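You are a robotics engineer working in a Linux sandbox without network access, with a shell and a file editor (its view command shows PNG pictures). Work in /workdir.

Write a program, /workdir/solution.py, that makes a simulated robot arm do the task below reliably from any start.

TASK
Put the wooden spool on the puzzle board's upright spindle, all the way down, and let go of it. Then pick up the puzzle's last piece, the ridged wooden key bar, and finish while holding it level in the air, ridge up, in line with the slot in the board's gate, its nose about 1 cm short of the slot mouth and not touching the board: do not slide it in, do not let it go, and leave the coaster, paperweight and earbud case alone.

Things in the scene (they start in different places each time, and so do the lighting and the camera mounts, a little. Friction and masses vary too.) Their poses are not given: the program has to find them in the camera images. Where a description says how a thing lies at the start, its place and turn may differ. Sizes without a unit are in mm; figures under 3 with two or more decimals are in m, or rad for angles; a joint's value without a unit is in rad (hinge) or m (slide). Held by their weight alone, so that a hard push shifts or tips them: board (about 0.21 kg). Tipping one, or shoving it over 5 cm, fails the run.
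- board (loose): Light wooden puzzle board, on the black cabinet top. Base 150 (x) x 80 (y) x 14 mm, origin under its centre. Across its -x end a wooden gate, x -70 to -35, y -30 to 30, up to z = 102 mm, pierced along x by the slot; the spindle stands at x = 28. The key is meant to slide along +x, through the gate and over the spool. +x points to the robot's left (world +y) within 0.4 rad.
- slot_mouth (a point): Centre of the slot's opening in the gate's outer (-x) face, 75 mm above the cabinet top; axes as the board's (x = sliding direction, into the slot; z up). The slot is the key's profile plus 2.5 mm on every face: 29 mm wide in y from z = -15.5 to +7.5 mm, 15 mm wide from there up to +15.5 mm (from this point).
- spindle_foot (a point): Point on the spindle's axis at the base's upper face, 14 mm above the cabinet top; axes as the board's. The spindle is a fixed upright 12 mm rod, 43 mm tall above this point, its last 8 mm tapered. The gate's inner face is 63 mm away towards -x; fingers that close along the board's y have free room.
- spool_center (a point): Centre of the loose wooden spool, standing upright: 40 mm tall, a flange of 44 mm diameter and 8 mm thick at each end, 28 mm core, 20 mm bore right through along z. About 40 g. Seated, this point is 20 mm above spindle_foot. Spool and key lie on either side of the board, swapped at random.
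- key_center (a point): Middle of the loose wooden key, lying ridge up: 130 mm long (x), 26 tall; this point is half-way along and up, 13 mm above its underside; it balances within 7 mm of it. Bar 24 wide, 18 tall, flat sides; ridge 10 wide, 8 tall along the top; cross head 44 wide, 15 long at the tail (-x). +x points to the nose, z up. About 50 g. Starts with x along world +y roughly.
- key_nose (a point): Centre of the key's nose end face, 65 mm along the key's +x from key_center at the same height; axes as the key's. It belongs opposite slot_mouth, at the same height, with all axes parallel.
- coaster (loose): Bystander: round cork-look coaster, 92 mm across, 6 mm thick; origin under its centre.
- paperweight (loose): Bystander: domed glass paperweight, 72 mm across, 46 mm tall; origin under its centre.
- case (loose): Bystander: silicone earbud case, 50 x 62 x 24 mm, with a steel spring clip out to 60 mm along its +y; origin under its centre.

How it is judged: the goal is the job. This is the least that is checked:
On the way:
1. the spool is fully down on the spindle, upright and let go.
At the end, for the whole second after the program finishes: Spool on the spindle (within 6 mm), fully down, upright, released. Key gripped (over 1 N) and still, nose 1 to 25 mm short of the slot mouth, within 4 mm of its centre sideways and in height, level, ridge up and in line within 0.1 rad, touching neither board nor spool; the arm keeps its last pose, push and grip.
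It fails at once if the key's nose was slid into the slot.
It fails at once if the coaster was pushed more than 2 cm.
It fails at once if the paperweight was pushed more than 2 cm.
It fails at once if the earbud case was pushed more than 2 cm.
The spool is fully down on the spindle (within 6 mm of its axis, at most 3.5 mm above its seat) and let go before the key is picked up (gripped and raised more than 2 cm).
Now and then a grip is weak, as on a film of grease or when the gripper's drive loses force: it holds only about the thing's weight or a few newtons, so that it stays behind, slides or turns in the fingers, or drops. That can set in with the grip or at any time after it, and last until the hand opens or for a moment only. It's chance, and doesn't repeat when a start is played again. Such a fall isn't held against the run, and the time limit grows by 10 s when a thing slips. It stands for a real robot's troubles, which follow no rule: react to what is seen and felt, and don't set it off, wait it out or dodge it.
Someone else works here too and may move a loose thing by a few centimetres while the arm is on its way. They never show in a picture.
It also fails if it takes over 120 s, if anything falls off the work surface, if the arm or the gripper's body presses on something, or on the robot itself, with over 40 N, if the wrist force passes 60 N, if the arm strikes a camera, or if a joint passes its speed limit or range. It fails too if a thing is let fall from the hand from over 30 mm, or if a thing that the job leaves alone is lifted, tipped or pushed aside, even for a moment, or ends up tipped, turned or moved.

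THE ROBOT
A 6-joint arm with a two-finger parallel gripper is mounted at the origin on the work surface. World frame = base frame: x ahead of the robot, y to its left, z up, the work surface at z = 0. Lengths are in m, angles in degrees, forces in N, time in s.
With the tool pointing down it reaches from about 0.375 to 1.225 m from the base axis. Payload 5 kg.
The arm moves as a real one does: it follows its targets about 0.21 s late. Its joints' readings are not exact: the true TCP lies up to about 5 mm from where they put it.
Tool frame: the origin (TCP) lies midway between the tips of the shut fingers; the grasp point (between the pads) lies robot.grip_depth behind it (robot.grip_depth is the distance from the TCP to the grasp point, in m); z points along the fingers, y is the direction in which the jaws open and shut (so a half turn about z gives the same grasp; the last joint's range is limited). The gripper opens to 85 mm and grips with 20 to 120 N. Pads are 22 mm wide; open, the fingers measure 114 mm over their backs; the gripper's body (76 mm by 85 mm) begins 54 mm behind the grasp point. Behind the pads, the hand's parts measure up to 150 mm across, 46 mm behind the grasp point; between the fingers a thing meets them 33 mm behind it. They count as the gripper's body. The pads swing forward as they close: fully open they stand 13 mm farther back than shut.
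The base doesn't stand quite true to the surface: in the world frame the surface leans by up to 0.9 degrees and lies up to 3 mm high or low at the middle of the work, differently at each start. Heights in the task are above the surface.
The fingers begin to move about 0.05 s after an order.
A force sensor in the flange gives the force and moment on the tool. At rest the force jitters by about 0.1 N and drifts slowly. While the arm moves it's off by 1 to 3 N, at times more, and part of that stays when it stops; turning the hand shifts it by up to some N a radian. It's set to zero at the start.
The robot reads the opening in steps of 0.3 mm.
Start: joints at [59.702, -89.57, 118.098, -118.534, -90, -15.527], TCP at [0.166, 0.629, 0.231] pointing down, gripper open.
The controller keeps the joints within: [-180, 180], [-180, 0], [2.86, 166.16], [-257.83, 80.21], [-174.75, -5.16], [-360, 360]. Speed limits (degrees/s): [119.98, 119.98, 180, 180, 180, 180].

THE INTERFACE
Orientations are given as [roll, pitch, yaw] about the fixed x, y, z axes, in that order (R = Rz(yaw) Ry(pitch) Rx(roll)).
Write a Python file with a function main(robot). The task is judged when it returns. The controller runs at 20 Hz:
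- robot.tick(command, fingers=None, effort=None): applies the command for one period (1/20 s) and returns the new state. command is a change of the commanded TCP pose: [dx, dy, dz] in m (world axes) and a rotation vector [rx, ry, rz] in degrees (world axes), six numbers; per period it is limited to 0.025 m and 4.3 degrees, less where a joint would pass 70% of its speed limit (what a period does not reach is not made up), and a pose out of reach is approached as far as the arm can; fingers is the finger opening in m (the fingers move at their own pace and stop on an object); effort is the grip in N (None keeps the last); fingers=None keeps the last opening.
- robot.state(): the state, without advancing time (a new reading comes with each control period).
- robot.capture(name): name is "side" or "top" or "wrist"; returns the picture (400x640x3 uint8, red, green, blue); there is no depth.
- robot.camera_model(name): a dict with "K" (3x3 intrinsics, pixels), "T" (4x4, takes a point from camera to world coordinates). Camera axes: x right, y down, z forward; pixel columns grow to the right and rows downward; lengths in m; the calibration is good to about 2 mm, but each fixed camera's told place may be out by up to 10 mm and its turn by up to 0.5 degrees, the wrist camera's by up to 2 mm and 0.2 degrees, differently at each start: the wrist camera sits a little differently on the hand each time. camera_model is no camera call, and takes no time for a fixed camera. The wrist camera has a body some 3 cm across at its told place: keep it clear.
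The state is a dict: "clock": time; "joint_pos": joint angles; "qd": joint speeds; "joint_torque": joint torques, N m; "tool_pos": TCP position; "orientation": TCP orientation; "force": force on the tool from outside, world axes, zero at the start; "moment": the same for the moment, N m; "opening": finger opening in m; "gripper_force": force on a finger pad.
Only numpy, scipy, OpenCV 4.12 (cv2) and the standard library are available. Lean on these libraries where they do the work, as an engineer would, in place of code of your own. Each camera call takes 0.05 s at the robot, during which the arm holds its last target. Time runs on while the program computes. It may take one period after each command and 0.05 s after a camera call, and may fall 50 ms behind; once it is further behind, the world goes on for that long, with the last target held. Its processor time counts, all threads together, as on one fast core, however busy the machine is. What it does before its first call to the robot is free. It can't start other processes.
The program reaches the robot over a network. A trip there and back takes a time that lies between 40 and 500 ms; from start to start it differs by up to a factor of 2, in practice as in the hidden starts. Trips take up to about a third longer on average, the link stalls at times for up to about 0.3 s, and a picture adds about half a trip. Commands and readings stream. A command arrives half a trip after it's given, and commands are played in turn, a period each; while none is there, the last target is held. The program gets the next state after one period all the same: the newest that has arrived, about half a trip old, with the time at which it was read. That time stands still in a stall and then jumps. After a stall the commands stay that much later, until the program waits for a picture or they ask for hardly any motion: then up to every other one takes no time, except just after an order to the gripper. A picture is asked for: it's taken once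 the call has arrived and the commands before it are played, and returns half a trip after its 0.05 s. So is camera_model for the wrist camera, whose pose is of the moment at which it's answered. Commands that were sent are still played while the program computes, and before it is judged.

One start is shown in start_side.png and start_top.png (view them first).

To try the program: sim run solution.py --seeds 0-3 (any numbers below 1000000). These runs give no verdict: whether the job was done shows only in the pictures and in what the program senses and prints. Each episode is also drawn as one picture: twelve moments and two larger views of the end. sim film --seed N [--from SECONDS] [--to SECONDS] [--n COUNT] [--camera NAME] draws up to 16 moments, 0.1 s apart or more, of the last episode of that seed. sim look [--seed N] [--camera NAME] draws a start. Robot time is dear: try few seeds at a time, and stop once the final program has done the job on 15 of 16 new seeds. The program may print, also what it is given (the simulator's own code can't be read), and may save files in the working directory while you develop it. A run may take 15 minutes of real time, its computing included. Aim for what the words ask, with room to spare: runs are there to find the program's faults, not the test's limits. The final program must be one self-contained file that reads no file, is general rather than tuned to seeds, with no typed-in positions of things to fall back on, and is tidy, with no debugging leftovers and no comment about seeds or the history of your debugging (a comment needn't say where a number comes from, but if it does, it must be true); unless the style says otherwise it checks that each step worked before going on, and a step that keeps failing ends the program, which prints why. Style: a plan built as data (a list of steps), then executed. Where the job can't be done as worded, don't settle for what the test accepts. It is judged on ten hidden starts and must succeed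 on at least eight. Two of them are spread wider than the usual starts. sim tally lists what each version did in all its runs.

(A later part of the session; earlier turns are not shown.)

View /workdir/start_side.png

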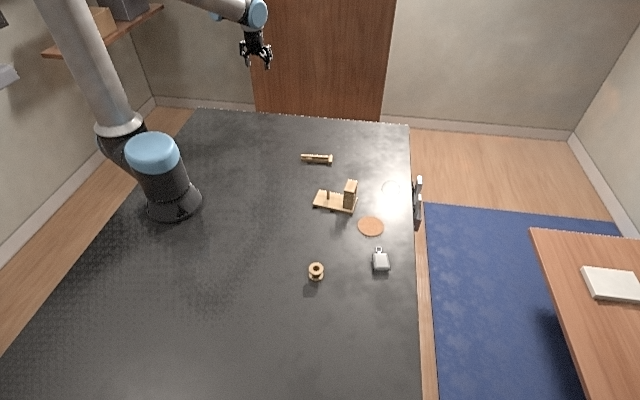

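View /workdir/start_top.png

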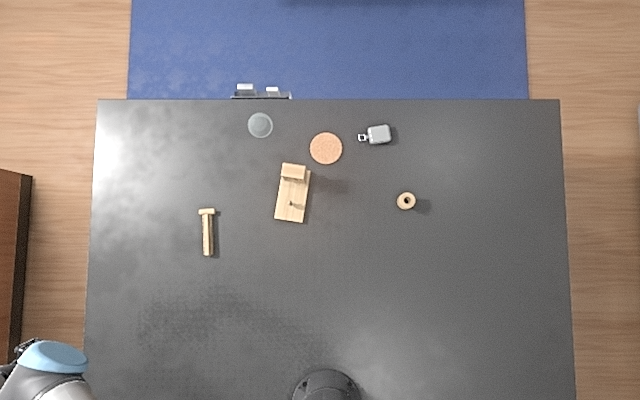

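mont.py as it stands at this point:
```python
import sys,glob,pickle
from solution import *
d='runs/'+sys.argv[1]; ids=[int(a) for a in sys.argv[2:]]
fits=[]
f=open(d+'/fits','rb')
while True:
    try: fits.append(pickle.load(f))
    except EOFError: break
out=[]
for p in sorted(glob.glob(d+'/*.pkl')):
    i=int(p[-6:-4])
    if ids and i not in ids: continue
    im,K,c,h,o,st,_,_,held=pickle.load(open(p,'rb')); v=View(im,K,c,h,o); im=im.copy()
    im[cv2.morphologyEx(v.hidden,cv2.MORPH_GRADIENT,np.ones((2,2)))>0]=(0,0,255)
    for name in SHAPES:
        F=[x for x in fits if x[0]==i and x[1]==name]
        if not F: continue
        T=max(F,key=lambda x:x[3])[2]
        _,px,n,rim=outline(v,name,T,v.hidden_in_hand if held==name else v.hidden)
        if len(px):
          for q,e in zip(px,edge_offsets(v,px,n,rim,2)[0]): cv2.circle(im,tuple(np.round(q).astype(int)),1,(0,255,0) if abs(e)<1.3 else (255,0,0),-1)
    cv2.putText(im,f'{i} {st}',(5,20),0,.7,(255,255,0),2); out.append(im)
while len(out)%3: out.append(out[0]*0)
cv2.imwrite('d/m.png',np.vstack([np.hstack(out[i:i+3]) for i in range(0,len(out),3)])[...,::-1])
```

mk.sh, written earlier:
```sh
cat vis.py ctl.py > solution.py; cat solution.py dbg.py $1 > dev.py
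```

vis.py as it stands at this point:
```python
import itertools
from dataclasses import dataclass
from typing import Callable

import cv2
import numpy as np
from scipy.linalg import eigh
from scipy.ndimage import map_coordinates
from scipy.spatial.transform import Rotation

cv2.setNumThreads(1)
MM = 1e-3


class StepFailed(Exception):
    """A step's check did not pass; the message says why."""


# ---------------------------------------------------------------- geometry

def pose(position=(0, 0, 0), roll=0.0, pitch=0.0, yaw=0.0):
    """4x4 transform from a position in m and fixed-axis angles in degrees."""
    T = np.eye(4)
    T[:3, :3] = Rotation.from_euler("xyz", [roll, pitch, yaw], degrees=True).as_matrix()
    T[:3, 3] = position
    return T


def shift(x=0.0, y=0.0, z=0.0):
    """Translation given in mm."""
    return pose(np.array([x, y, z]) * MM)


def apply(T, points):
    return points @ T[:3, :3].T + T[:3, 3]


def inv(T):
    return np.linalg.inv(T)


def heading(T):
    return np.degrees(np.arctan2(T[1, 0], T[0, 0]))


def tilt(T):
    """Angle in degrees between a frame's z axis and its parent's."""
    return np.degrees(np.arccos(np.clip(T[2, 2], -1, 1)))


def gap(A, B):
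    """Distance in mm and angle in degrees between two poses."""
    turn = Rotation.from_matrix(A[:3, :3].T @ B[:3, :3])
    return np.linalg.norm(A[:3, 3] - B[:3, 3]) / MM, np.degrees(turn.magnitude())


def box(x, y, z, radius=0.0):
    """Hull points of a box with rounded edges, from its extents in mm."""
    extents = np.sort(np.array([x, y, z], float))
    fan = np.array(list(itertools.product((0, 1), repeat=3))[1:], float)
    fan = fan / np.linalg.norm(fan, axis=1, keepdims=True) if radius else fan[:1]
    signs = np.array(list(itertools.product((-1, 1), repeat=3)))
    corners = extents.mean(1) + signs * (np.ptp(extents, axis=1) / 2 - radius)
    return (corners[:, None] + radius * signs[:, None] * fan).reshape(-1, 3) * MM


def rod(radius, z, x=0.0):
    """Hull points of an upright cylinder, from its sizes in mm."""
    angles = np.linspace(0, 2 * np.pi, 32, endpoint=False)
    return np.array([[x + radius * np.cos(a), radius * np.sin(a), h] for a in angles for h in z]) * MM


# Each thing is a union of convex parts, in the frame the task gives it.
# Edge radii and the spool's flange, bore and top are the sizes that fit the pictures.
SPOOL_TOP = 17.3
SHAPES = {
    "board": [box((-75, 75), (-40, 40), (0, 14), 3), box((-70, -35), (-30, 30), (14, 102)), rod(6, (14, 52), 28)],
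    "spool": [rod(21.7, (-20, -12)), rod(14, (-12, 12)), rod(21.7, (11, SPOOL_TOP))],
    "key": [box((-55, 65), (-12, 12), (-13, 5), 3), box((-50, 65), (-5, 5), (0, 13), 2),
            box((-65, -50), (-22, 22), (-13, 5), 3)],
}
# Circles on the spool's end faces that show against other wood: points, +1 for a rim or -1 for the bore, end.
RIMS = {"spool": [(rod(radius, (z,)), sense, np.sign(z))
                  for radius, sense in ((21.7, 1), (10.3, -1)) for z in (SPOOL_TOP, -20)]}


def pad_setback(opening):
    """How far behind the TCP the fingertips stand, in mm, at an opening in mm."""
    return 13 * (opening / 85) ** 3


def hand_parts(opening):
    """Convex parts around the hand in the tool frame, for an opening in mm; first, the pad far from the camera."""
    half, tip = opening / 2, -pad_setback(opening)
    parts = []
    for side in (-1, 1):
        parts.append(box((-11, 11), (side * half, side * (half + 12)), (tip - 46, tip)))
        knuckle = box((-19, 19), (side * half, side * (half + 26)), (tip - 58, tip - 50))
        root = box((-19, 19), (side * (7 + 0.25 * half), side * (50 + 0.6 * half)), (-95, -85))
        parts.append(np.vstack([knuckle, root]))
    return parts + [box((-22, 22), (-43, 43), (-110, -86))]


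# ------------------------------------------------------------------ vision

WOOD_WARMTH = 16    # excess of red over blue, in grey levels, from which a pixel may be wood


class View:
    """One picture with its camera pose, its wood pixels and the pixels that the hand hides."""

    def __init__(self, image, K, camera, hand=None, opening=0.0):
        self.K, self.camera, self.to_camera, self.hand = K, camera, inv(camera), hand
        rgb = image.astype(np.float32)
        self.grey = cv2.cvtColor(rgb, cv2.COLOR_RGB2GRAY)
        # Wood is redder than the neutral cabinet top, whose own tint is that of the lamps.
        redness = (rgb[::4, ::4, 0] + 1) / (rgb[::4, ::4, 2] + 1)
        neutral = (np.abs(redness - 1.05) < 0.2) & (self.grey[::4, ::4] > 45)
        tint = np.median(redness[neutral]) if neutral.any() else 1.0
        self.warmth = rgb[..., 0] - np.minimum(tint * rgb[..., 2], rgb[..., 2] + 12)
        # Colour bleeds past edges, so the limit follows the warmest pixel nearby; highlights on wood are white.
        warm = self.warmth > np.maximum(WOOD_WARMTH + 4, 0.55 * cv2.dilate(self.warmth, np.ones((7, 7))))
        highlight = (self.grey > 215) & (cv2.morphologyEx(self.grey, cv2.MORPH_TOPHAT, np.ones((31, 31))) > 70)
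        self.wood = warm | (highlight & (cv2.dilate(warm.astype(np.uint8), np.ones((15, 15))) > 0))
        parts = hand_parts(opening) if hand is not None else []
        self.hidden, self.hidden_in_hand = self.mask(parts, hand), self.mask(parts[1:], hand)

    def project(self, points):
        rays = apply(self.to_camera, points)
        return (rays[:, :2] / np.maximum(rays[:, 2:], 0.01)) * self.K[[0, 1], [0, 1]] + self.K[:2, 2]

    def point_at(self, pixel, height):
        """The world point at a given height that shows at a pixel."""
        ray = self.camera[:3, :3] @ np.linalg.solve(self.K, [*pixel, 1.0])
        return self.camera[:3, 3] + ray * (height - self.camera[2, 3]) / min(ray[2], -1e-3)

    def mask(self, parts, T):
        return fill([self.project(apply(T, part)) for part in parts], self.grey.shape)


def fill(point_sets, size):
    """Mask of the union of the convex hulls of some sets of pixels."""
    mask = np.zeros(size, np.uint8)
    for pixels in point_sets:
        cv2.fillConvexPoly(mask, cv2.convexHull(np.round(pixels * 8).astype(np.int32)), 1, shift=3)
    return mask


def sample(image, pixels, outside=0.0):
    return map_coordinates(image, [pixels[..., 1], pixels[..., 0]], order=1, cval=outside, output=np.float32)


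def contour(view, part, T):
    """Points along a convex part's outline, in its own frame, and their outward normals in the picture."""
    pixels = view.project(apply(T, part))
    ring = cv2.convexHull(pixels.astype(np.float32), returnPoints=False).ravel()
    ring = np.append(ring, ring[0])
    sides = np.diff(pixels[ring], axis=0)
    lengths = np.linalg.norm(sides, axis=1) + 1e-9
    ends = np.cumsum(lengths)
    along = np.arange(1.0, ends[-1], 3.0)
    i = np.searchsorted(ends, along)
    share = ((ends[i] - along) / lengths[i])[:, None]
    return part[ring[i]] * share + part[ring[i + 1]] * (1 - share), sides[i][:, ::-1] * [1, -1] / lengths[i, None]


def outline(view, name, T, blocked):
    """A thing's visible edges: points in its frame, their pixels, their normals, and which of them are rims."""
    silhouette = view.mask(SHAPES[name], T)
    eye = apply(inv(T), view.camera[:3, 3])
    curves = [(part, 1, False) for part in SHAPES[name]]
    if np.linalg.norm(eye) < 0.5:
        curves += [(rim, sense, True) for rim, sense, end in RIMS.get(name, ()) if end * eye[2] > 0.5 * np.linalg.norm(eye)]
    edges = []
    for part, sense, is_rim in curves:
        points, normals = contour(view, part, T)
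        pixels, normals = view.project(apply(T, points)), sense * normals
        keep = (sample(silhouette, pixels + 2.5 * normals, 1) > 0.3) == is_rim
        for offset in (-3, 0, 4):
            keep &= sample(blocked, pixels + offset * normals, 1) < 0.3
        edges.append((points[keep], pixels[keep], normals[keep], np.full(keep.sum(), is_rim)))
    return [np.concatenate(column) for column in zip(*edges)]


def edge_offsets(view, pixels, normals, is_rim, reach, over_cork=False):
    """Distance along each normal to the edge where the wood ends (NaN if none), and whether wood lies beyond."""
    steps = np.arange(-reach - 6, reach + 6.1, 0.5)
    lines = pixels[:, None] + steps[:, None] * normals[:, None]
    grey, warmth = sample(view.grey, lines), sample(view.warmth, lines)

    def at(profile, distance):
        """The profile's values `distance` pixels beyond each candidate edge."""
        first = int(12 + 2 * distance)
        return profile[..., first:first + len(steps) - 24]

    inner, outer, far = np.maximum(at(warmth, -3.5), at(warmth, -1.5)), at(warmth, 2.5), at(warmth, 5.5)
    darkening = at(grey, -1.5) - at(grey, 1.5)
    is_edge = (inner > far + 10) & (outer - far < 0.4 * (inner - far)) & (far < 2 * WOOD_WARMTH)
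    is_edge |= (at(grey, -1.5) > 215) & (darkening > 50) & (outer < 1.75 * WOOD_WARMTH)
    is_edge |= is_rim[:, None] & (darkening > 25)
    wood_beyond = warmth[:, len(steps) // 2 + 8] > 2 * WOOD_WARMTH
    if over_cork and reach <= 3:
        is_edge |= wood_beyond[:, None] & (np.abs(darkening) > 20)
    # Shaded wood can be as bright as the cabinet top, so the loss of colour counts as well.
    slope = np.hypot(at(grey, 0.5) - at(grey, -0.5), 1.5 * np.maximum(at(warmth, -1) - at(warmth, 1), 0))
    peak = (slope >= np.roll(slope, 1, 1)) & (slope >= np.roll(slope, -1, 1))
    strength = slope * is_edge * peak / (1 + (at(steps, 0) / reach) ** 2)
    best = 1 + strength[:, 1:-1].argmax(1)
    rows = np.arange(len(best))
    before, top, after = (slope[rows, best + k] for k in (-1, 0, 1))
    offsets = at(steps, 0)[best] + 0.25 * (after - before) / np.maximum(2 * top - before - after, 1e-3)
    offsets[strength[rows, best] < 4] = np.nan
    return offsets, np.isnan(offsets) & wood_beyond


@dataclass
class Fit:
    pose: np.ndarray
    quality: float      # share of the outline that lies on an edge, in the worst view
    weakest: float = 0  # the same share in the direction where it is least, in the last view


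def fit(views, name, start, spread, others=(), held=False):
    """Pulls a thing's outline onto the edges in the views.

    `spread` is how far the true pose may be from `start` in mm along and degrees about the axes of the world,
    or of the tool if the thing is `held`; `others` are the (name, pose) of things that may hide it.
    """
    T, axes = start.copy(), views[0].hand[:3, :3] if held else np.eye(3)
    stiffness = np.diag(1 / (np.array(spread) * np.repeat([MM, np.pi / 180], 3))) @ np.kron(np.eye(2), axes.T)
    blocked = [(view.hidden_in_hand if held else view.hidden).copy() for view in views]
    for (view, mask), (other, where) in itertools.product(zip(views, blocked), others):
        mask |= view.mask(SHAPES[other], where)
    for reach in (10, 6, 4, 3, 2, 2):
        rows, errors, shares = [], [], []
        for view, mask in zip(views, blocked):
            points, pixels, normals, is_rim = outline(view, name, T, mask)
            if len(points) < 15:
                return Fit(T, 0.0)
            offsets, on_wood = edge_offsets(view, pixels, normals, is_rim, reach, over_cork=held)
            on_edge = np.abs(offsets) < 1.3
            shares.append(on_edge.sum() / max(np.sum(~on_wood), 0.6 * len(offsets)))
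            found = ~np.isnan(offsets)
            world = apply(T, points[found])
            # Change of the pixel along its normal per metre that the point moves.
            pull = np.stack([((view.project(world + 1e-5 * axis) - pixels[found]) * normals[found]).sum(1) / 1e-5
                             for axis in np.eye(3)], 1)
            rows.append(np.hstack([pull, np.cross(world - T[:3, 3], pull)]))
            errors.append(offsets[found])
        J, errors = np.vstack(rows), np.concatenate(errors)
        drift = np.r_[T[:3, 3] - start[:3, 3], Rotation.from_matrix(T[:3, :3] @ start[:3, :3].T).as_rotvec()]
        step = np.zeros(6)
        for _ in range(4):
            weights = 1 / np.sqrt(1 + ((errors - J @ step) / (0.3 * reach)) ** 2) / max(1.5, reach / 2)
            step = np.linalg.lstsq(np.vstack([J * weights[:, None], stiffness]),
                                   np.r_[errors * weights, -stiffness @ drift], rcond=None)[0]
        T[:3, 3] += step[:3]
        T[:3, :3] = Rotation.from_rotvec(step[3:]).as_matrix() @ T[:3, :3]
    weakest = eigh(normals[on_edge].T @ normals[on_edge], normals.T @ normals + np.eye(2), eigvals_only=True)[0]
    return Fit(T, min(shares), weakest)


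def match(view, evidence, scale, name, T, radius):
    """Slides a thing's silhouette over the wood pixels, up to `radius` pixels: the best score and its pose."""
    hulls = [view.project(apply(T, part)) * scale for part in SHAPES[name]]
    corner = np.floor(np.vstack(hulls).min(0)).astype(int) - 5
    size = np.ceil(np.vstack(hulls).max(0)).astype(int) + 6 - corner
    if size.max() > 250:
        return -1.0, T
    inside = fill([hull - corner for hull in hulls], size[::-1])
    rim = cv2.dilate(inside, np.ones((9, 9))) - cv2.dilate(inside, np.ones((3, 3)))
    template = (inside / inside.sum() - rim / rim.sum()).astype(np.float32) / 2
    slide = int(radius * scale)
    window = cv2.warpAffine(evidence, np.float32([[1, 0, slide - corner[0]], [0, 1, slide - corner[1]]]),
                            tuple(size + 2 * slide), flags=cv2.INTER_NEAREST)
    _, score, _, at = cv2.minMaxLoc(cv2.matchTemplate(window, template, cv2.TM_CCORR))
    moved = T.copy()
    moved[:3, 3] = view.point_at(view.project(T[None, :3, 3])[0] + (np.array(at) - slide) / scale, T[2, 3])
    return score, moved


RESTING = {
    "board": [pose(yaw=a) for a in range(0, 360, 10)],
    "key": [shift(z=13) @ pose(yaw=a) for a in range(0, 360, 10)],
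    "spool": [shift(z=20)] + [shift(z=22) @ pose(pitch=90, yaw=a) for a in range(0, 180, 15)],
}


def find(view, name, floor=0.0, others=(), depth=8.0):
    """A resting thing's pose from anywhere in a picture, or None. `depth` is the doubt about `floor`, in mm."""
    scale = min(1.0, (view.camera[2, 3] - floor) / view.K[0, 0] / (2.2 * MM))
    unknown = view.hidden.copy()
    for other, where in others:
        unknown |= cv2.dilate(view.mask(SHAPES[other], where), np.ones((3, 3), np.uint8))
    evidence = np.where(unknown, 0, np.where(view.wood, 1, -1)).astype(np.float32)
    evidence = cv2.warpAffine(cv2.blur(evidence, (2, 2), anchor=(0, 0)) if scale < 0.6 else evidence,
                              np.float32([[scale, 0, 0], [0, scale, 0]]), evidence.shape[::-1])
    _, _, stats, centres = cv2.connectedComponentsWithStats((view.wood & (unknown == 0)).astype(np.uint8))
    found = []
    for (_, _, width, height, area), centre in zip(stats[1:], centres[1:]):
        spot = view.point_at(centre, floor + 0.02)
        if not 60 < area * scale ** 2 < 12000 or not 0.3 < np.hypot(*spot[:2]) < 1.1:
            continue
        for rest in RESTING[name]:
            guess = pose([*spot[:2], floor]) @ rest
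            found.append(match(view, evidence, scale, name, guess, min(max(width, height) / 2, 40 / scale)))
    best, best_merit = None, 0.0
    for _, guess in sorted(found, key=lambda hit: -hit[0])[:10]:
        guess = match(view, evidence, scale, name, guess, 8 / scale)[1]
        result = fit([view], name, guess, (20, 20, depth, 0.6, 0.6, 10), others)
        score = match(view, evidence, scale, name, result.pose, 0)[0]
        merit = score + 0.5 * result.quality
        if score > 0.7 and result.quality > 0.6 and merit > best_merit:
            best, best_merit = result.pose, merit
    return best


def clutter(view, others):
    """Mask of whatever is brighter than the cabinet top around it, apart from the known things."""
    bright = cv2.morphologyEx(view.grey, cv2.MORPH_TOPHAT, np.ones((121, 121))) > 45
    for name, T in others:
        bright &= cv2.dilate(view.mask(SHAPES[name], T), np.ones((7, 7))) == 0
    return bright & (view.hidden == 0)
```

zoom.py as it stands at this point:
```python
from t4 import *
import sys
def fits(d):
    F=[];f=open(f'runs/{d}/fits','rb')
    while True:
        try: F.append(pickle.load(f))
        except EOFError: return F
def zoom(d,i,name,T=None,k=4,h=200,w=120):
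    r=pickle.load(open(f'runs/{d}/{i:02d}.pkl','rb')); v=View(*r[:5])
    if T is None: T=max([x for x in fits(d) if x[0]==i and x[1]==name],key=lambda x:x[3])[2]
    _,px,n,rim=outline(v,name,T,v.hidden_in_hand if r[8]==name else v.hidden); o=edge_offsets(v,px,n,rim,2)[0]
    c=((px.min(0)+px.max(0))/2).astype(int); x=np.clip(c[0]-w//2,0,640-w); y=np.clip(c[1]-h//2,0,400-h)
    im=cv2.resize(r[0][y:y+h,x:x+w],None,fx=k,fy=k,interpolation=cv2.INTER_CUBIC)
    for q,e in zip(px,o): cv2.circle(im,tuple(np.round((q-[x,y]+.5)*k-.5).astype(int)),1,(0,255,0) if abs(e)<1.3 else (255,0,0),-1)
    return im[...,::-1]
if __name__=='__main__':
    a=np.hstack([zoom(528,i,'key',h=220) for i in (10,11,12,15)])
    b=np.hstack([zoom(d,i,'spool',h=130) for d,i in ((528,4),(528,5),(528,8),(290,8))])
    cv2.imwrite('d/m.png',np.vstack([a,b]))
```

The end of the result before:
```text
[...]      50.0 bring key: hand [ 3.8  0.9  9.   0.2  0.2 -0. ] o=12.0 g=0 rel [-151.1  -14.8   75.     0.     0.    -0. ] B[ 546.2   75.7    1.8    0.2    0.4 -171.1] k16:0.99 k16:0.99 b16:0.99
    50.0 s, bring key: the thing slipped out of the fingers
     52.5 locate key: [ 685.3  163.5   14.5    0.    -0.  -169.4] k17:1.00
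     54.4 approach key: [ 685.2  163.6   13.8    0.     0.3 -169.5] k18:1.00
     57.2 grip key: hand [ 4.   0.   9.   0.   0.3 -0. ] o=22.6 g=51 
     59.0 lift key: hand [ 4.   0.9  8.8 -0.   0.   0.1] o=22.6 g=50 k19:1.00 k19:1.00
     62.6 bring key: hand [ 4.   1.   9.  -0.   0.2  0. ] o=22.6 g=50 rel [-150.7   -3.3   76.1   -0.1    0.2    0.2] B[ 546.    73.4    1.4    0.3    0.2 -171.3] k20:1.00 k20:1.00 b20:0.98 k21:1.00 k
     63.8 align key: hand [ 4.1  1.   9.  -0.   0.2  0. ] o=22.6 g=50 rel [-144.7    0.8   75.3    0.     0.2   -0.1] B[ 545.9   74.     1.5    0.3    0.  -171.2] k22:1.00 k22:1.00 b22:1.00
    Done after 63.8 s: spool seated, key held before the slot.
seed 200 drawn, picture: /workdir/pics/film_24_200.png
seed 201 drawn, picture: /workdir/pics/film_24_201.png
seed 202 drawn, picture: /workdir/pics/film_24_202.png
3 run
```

```bash
cd /workdir; python3 mont.py 252 8 9 10 19 20 21; cp d/m.png d/a.png;  python3 mont.py 632 7 13 14 20 21 22; python3 -c "
import cv2,numpy as np;cv2.imwrite('d/m.png',np.vstack([cv2.imread('d/a.png'),cv2.imread('d/m.png')]))"
```

View /workdir/d/m.png

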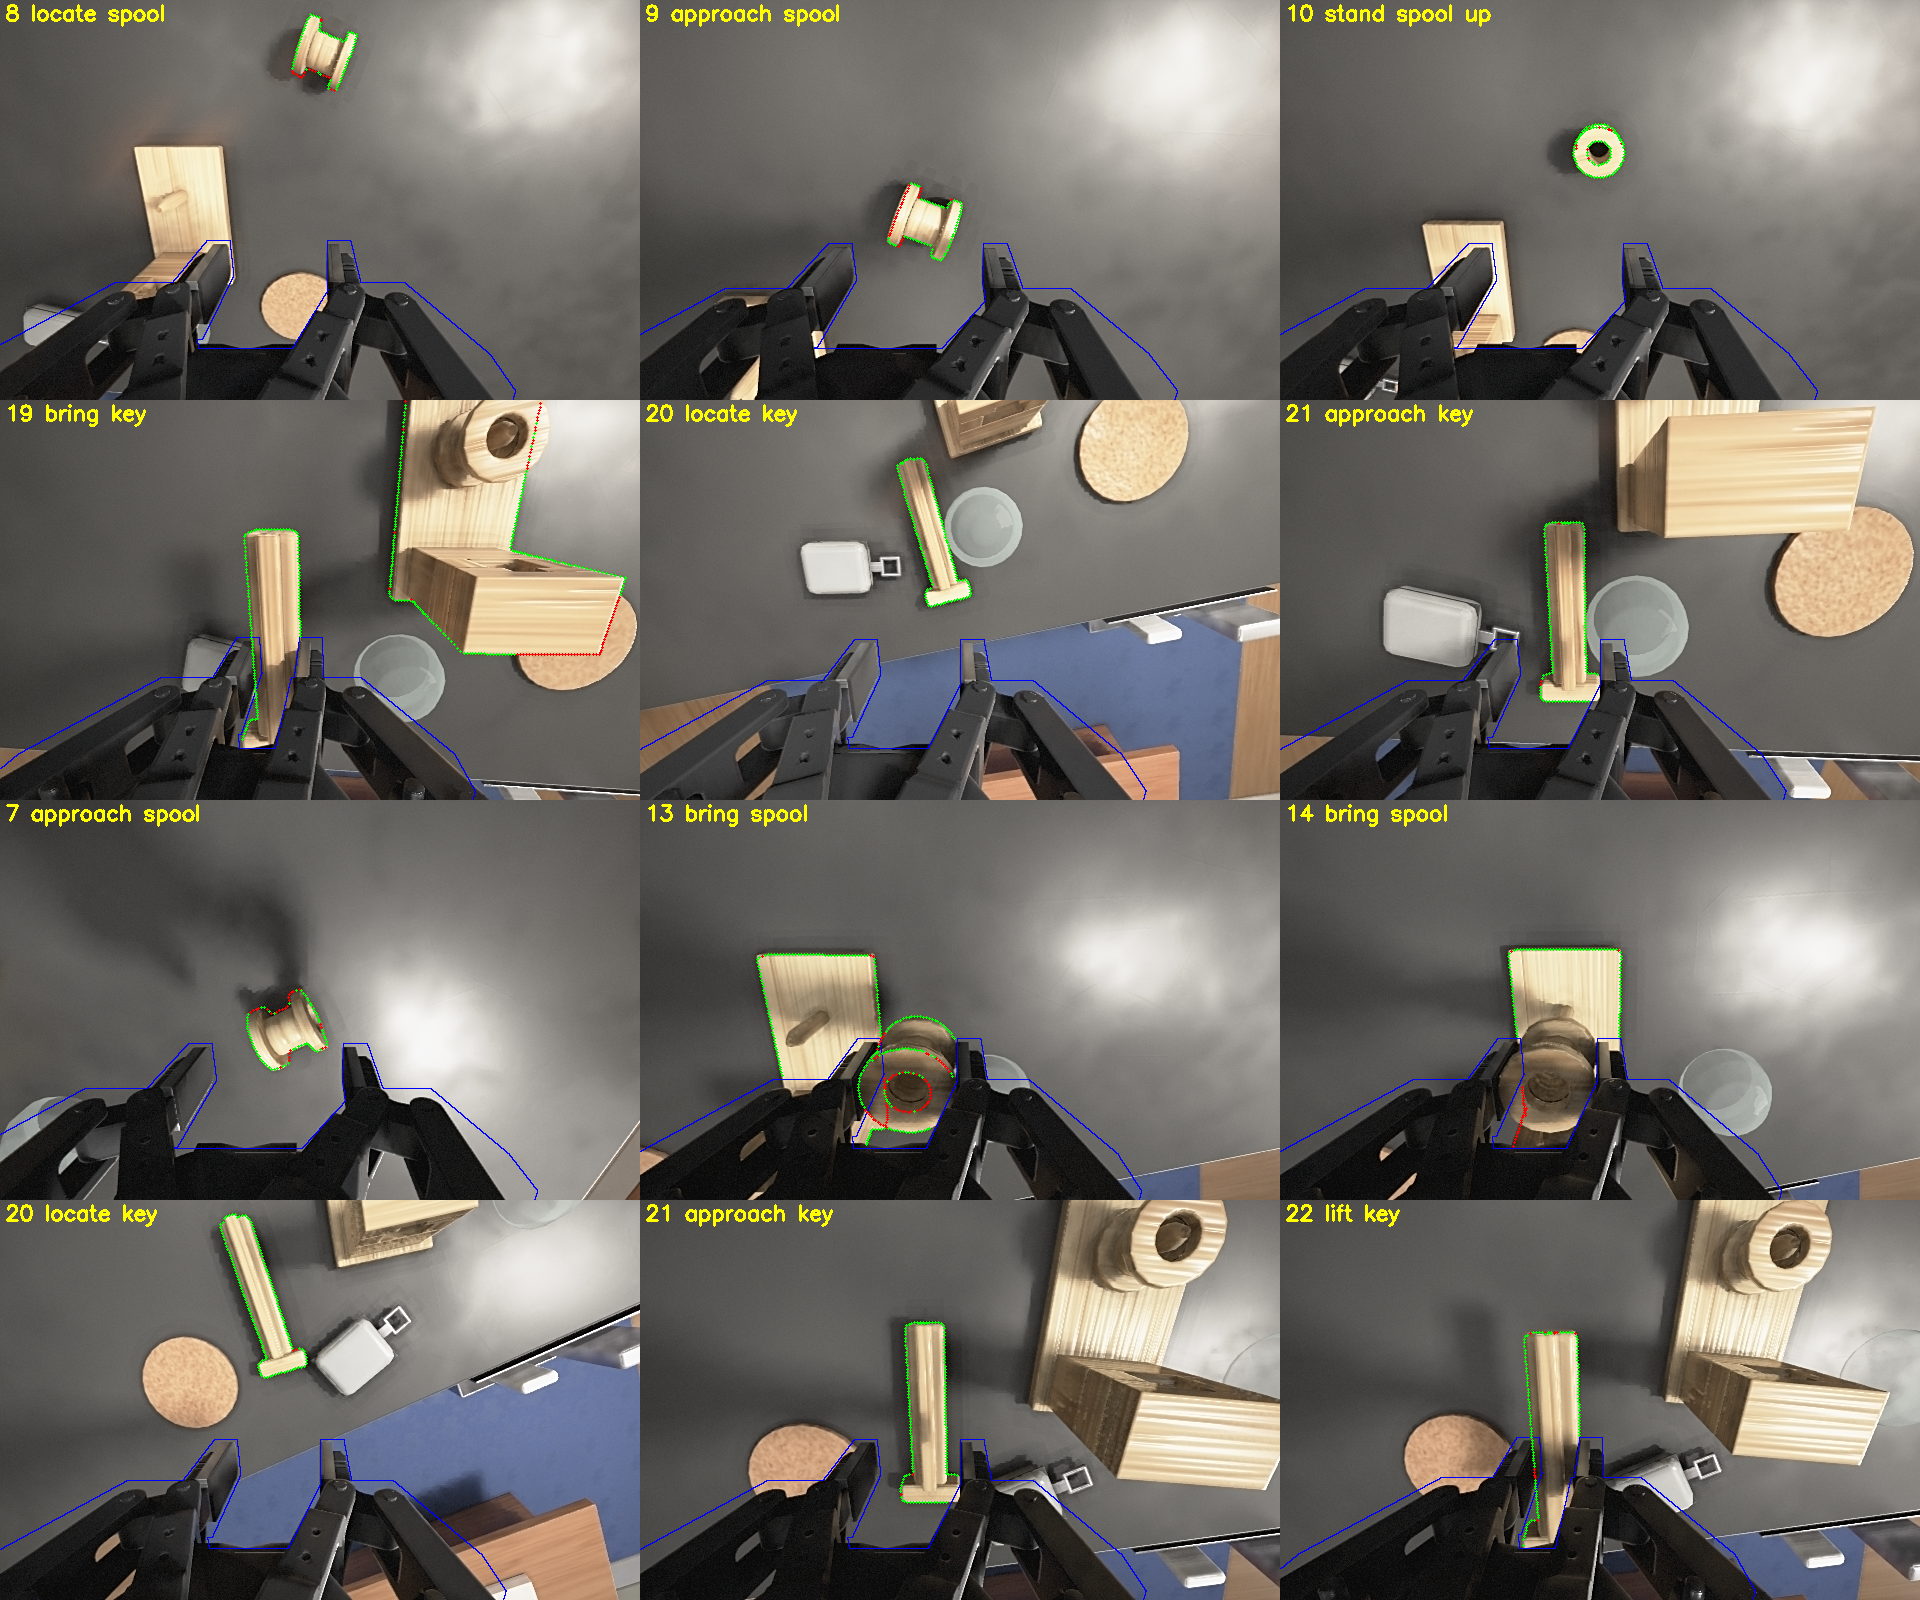

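```bash
cd /workdir; python3 - <<'E'
s=open('vis.py').read()
i=s.index("def clutter")
s=s[:i]+'''def clutter(view, others):
    """Mask of the sharp edges that belong to no known thing: bystanders, but not glare or soft shadows."""
    edges = cv2.Canny(cv2.GaussianBlur(view.grey, (0, 0), 1).astype(np.uint8), 50, 100, L2gradient=True)
    known = view.hidden.copy()
    for name, T in others:
        known |= view.mask(SHAPES[name], T)
    return (edges > 0) & (cv2.dilate(known, np.ones((9, 9))) == 0)
'''
open('vis.py','w').write(s)
E
sh mk.sh; cat > t13.py <<'E'
from zoom import *
import glob
out=[]
for d,i in ((252,20),(252,21),(632,20),(632,21),(596,3),(596,4),(632,7),(528,10),(695,10),(574,10),(528,4),(438,4)):
    r=pickle.load(open(f'runs/{d}/{i:02d}.pkl','rb')); v=View(*r[:5]); P=r[6]; n=r[5].split()[1]; P[n]=max([x for x in fits(d) if x[0]==i and x[1]==n],key=lambda x:x[3])[2]
    im=r[0].copy(); im[cv2.dilate(clutter(v,P.items()).astype(np.uint8),np.ones((2,2)))>0]=(255,0,0); out.append(im)
cv2.imwrite('d/m.png',np.vstack([np.hstack(out[i:i+3]) for i in range(0,12,3)])[...,::-1])
for d,ids in((252,(8,9)),(632,(6,7))):
  T=[x for x in fits(d) if x[0]==ids[1]][0][2]
  for top in (17.3,18.5,20,21):
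    SHAPES['spool'][2]=rod(21.7,(top-8,top)); RIMS['spool']=[]
    V=[load(d,i)[0] for i in ids]; o=[]
    for v in V:
        f=fit([v],'spool',T,(10,10,8,.6,.6,5)); o+=[show(f.pose)[:3],round(f.quality,2),res([v],'spool',f.pose)]
    print(d,top,*o)
E
python3 t13.py
```

View /workdir/d/m.png

```text
252 17.3 [440.4 149.5  32. ] 0.75 0.498 -0.237 [435.  149.5  27.9] 0.81 0.572 -0.241
252 18.5 [438.6 149.1  25.1] 0.89 0.427 -0.233 [437.3 148.4  23.4] 0.89 0.364 -0.137
252 20 [437.4 148.5  19. ] 0.99 0.326 -0.129 [438.7 147.6  19.5] 0.97 0.329 -0.104
252 21 [436.6 148.2  14.8] 0.99 0.393 0.027 [440.  147.   16.2] 0.96 0.470 0.075
632 17.3 [577.3 358.5  28.2] 0.81 0.455 -0.177 [578.4 361.1  24.3] 0.76 0.402 0.015
632 18.5 [577.5 359.7  24.5] 0.84 0.313 -0.096 [579.  360.8  23.2] 0.8 0.425 -0.130
632 20 [577.5 361.   19.9] 0.98 0.389 -0.085 [580.5 360.5  21. ] 0.93 0.403 -0.155
632 21 [577.6 362.3  15.9] 0.94 0.382 0.101 [582.1 360.2  18.2] 0.91 0.507 -0.009
```

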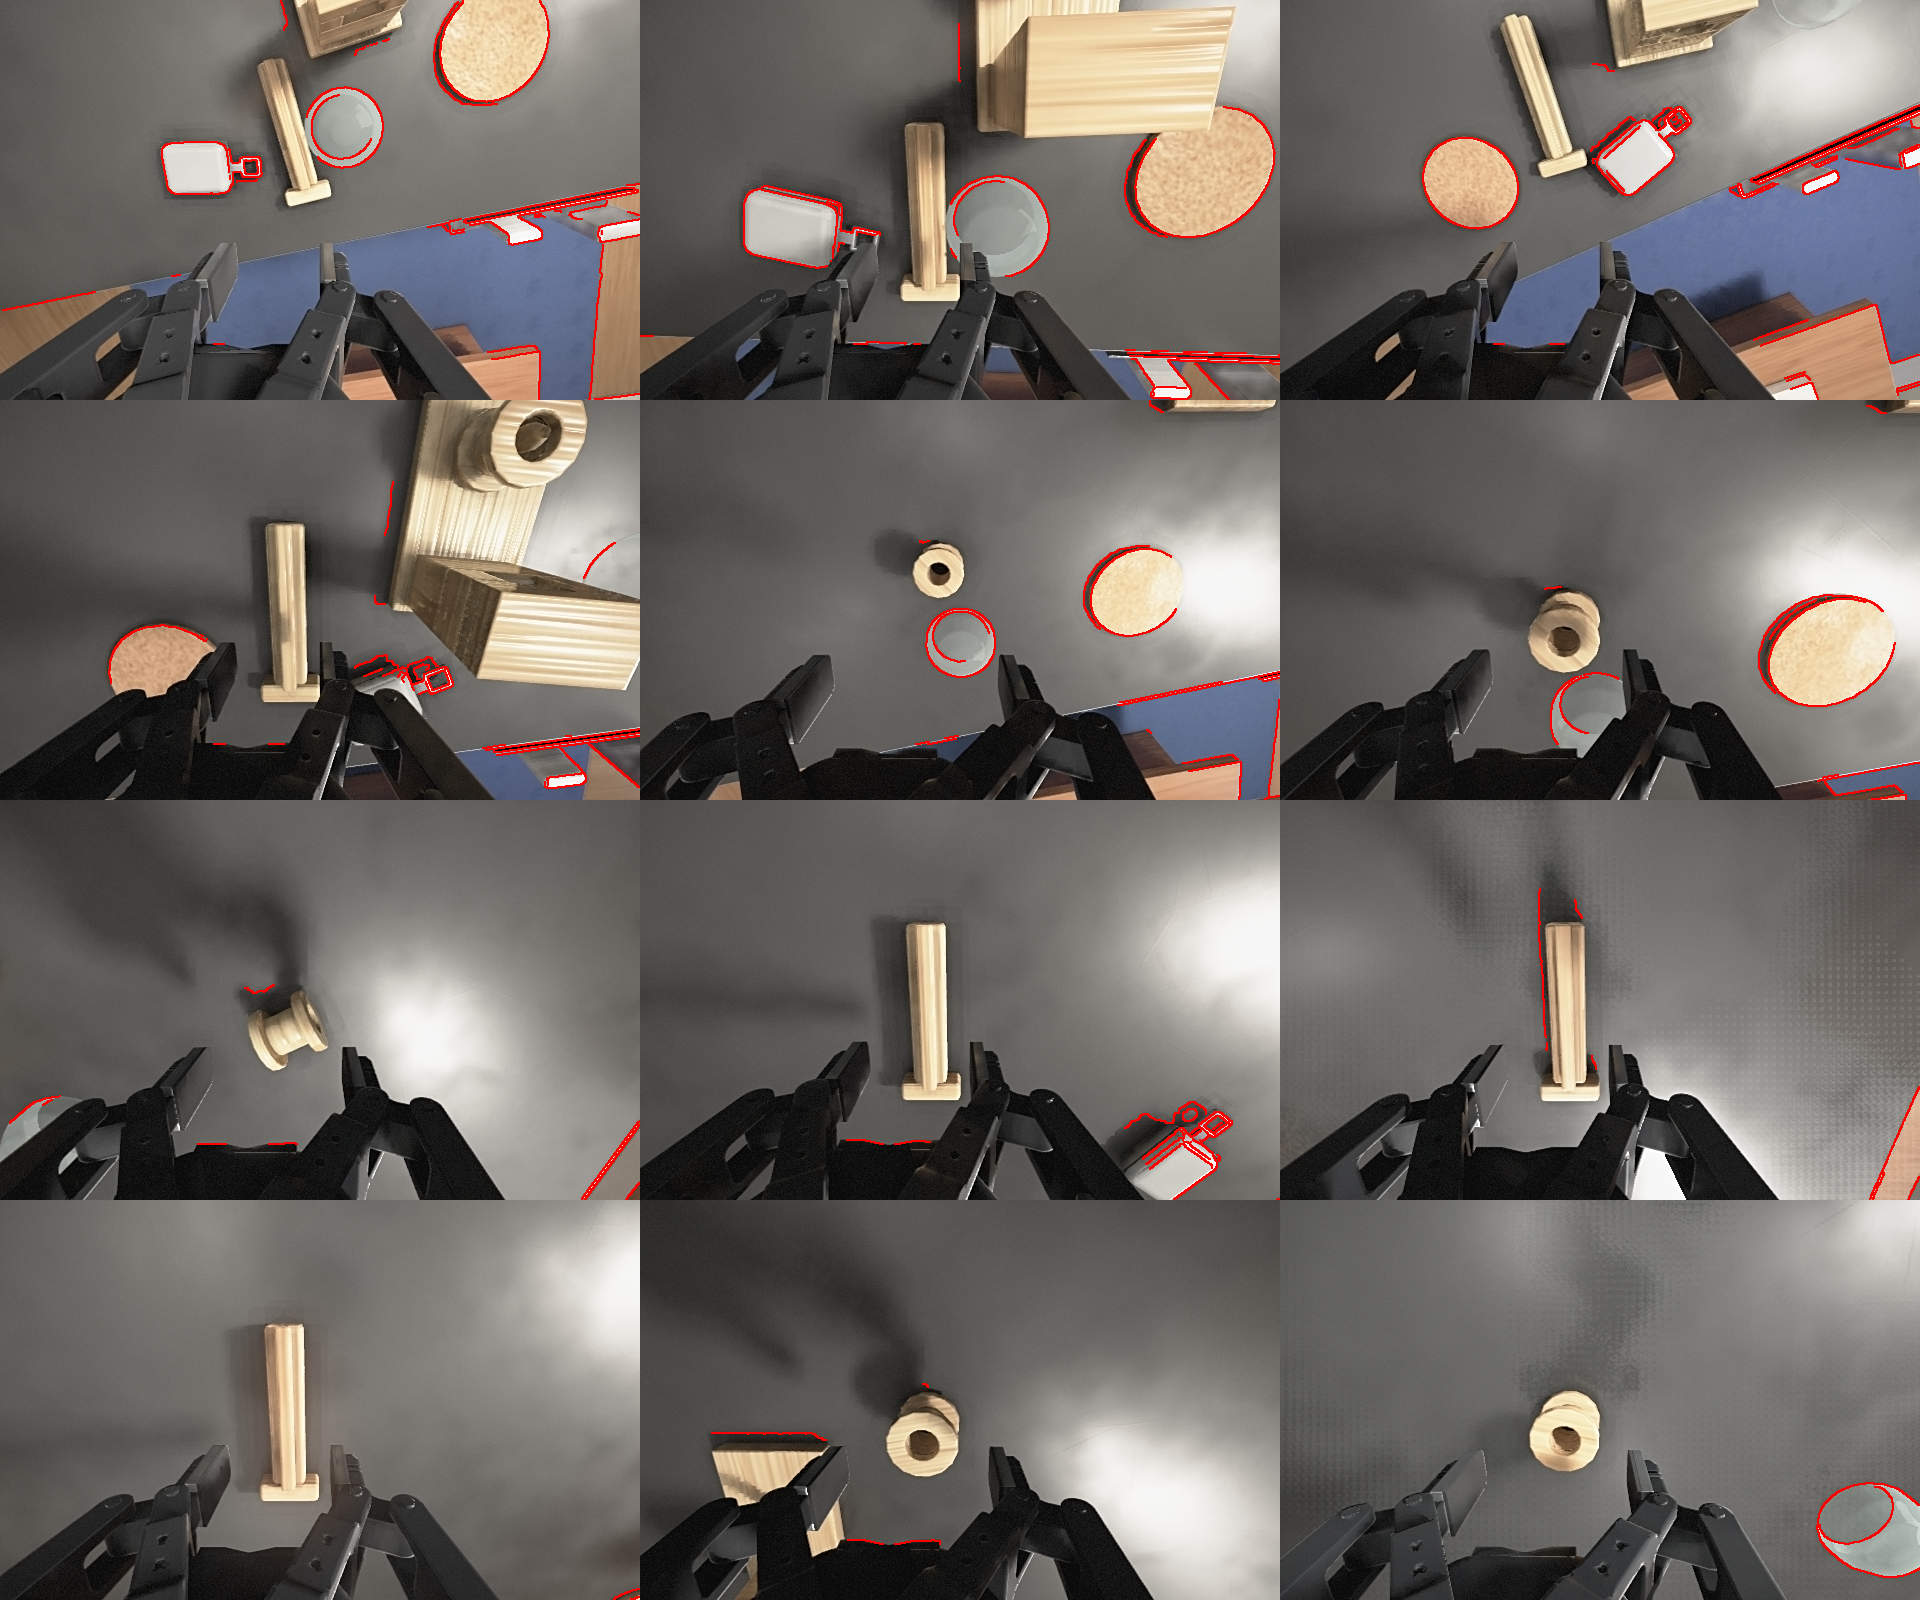

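```bash
cd /workdir; cat > cal2.py <<'E'
def _touch(job,T,label):
    arm=job.arm; T=upright(T,heading(job.poses['board']))@DOWN
    arm.rise_to(.135); arm.move(shift(z=(.135-T[2,3])*1e3)@T); arm.move(shift(z=6)@T,.15); arm.wait(1.2); f0=arm.state['force'][2]; log=[]
    def u():
        log.append(((arm.state['tool_pos'][2]-T[2,3])*1e3,arm.state['force'][2]-f0)); return log[-1][1]>1.5
    arm.move(shift(z=-7)@T,0.002,u)
    print('TOUCH',label,' '.join(f'{z:.1f}:{f:.1f}' for z,f in log[-4:])); arm.move(shift(z=10)@T)
def _cal(job):
    arm=job.arm; P=job.poses; B=P['board']; arm.rise_to(.135); arm.fingers(0,20)
    _touch(job,P['key']@shift(z=13),'key top'); _touch(job,P['key']@shift(x=85,z=-13),'table by key')
    _touch(job,B@shift(x=-52,z=102),'gate top'); _touch(job,B@shift(x=58,z=14),'base top'); _touch(job,B@shift(x=10,y=75),'table by board')
    _touch(job,upright(P['spool'],heading(B))@shift(x=15,z=17.3),'spool top(17.3)'); _touch(job,upright(P['spool'],heading(B))@shift(x=45,z=-20),'table by spool')
    arm.rise_to(.14); arm.fingers(85)
    arm.move(B@shift(x=-190,y=21,z=140)@DOWN); arm.move(B@shift(x=-190,y=21,z=100)@pose(pitch=-45)@DOWN); v=arm.look(); job.see_board(v)
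PLAN[:]=PLAN[:4]+[p for p in PLAN if p.name in('locate key','approach key')]+[Step('cal',_cal,(),'cal')]
for _s in PLAN[-1:]: _wrap(_s)
E
sh mk.sh cal2.py; sim run dev.py --seeds 4,7 | cut -c1-200
```

```text
seed 4: stopped at 51.88 s: the force at the wrist passed 60 N (51.88 s, 0.87 s of it while the program computed)
  peaks (forces smoothed over 0.04 s; joint_speed as a share of its limit): {'wrist_N': 60.46, 'joint_speed': 0.48}
  printed:
    DIR runs/882
      0.0 survey:  b1:0.95
      4.8 locate board: [529.4  95.9   4.4   0.3  -0.  160.9] b2:0.97
      7.7 locate spool: [ 569.4 -344.2   25.6    0.1    0.1    1.4] s3:0.96
      9.5 approach spool: [ 569.7 -343.9   25.6    0.2    0.3    1.5] s4:0.94
     13.5 locate key: [ 522.1  340.6   17.5   -0.    -0.1 -179. ] k5:1.00
     15.3 approach key: [ 522.3  340.7   16.9    0.2   -0.4 -178.9] k6:0.99
    TOUCH key top 1.2:0.2 1.1:0.2 1.0:0.3 0.9:2.1
    TOUCH table by key 1.1:0.2 1.0:0.1 0.9:0.9 0.8:6.9
    TOUCH gate top 1.1:-0.3 1.1:-0.3 1.1:-0.3 0.9:5.3
    TOUCH base top 1.4:-0.3 1.2:-0.2 1.1:-0.0 1.0:3.6
    TOUCH table by board 0.7:-0.3 0.6:-0.0 0.6:0.9 0.6:8.6
     51.6 cal:  
seed 7: stopped at 56.72 s: the force at the wrist passed 60 N (56.72 s, 0.88 s of it while the program computed)
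  peaks (forces smoothed over 0.04 s; joint_speed as a share of its limit): {'wrist_N': 61.13, 'joint_speed': 0.52}
  printed:
    DIR runs/438
      0.0 survey:  b1:0.88
      4.4 locate board: [467.6  97.2   4.5  -0.5   0.1 167.7] b2:1.00
      7.1 locate spool: [ 588.3 -369.1   21.2    0.2   -0.1    1. ] s3:0.92
      8.8 approach spool: [ 588.4 -368.8   20.9    0.5   -0.1    0.4] s4:0.93
     13.1 locate key: [436.5 440.4  22.7  -0.    0.1 175.6] k5:0.98
     14.8 approach key: [436.3 439.7  23.8  -0.1  -0.2 175.6] k6:0.97
    TOUCH key top -2.5:-0.4 -2.5:-0.3 -2.6:0.2 -2.7:3.3
    TOUCH table by key -3.6:0.2 -3.7:0.1 -3.8:1.5 -3.8:4.6
    TOUCH gate top 0.4:-0.0 0.3:-0.1 0.2:0.2 0.1:1.8
    TOUCH base top -0.6:0.2 -0.8:-0.1 -0.9:0.2 -0.9:3.2
    TOUCH table by board -1.0:-0.3 -1.1:-0.4 -1.2:0.0 -1.3:5.5
     56.6 cal:  
seed 4 drawn, picture: /workdir/pics/film_26_4.png
seed 7 drawn, picture: /workdir/pics/film_26_7.png
2 run
```

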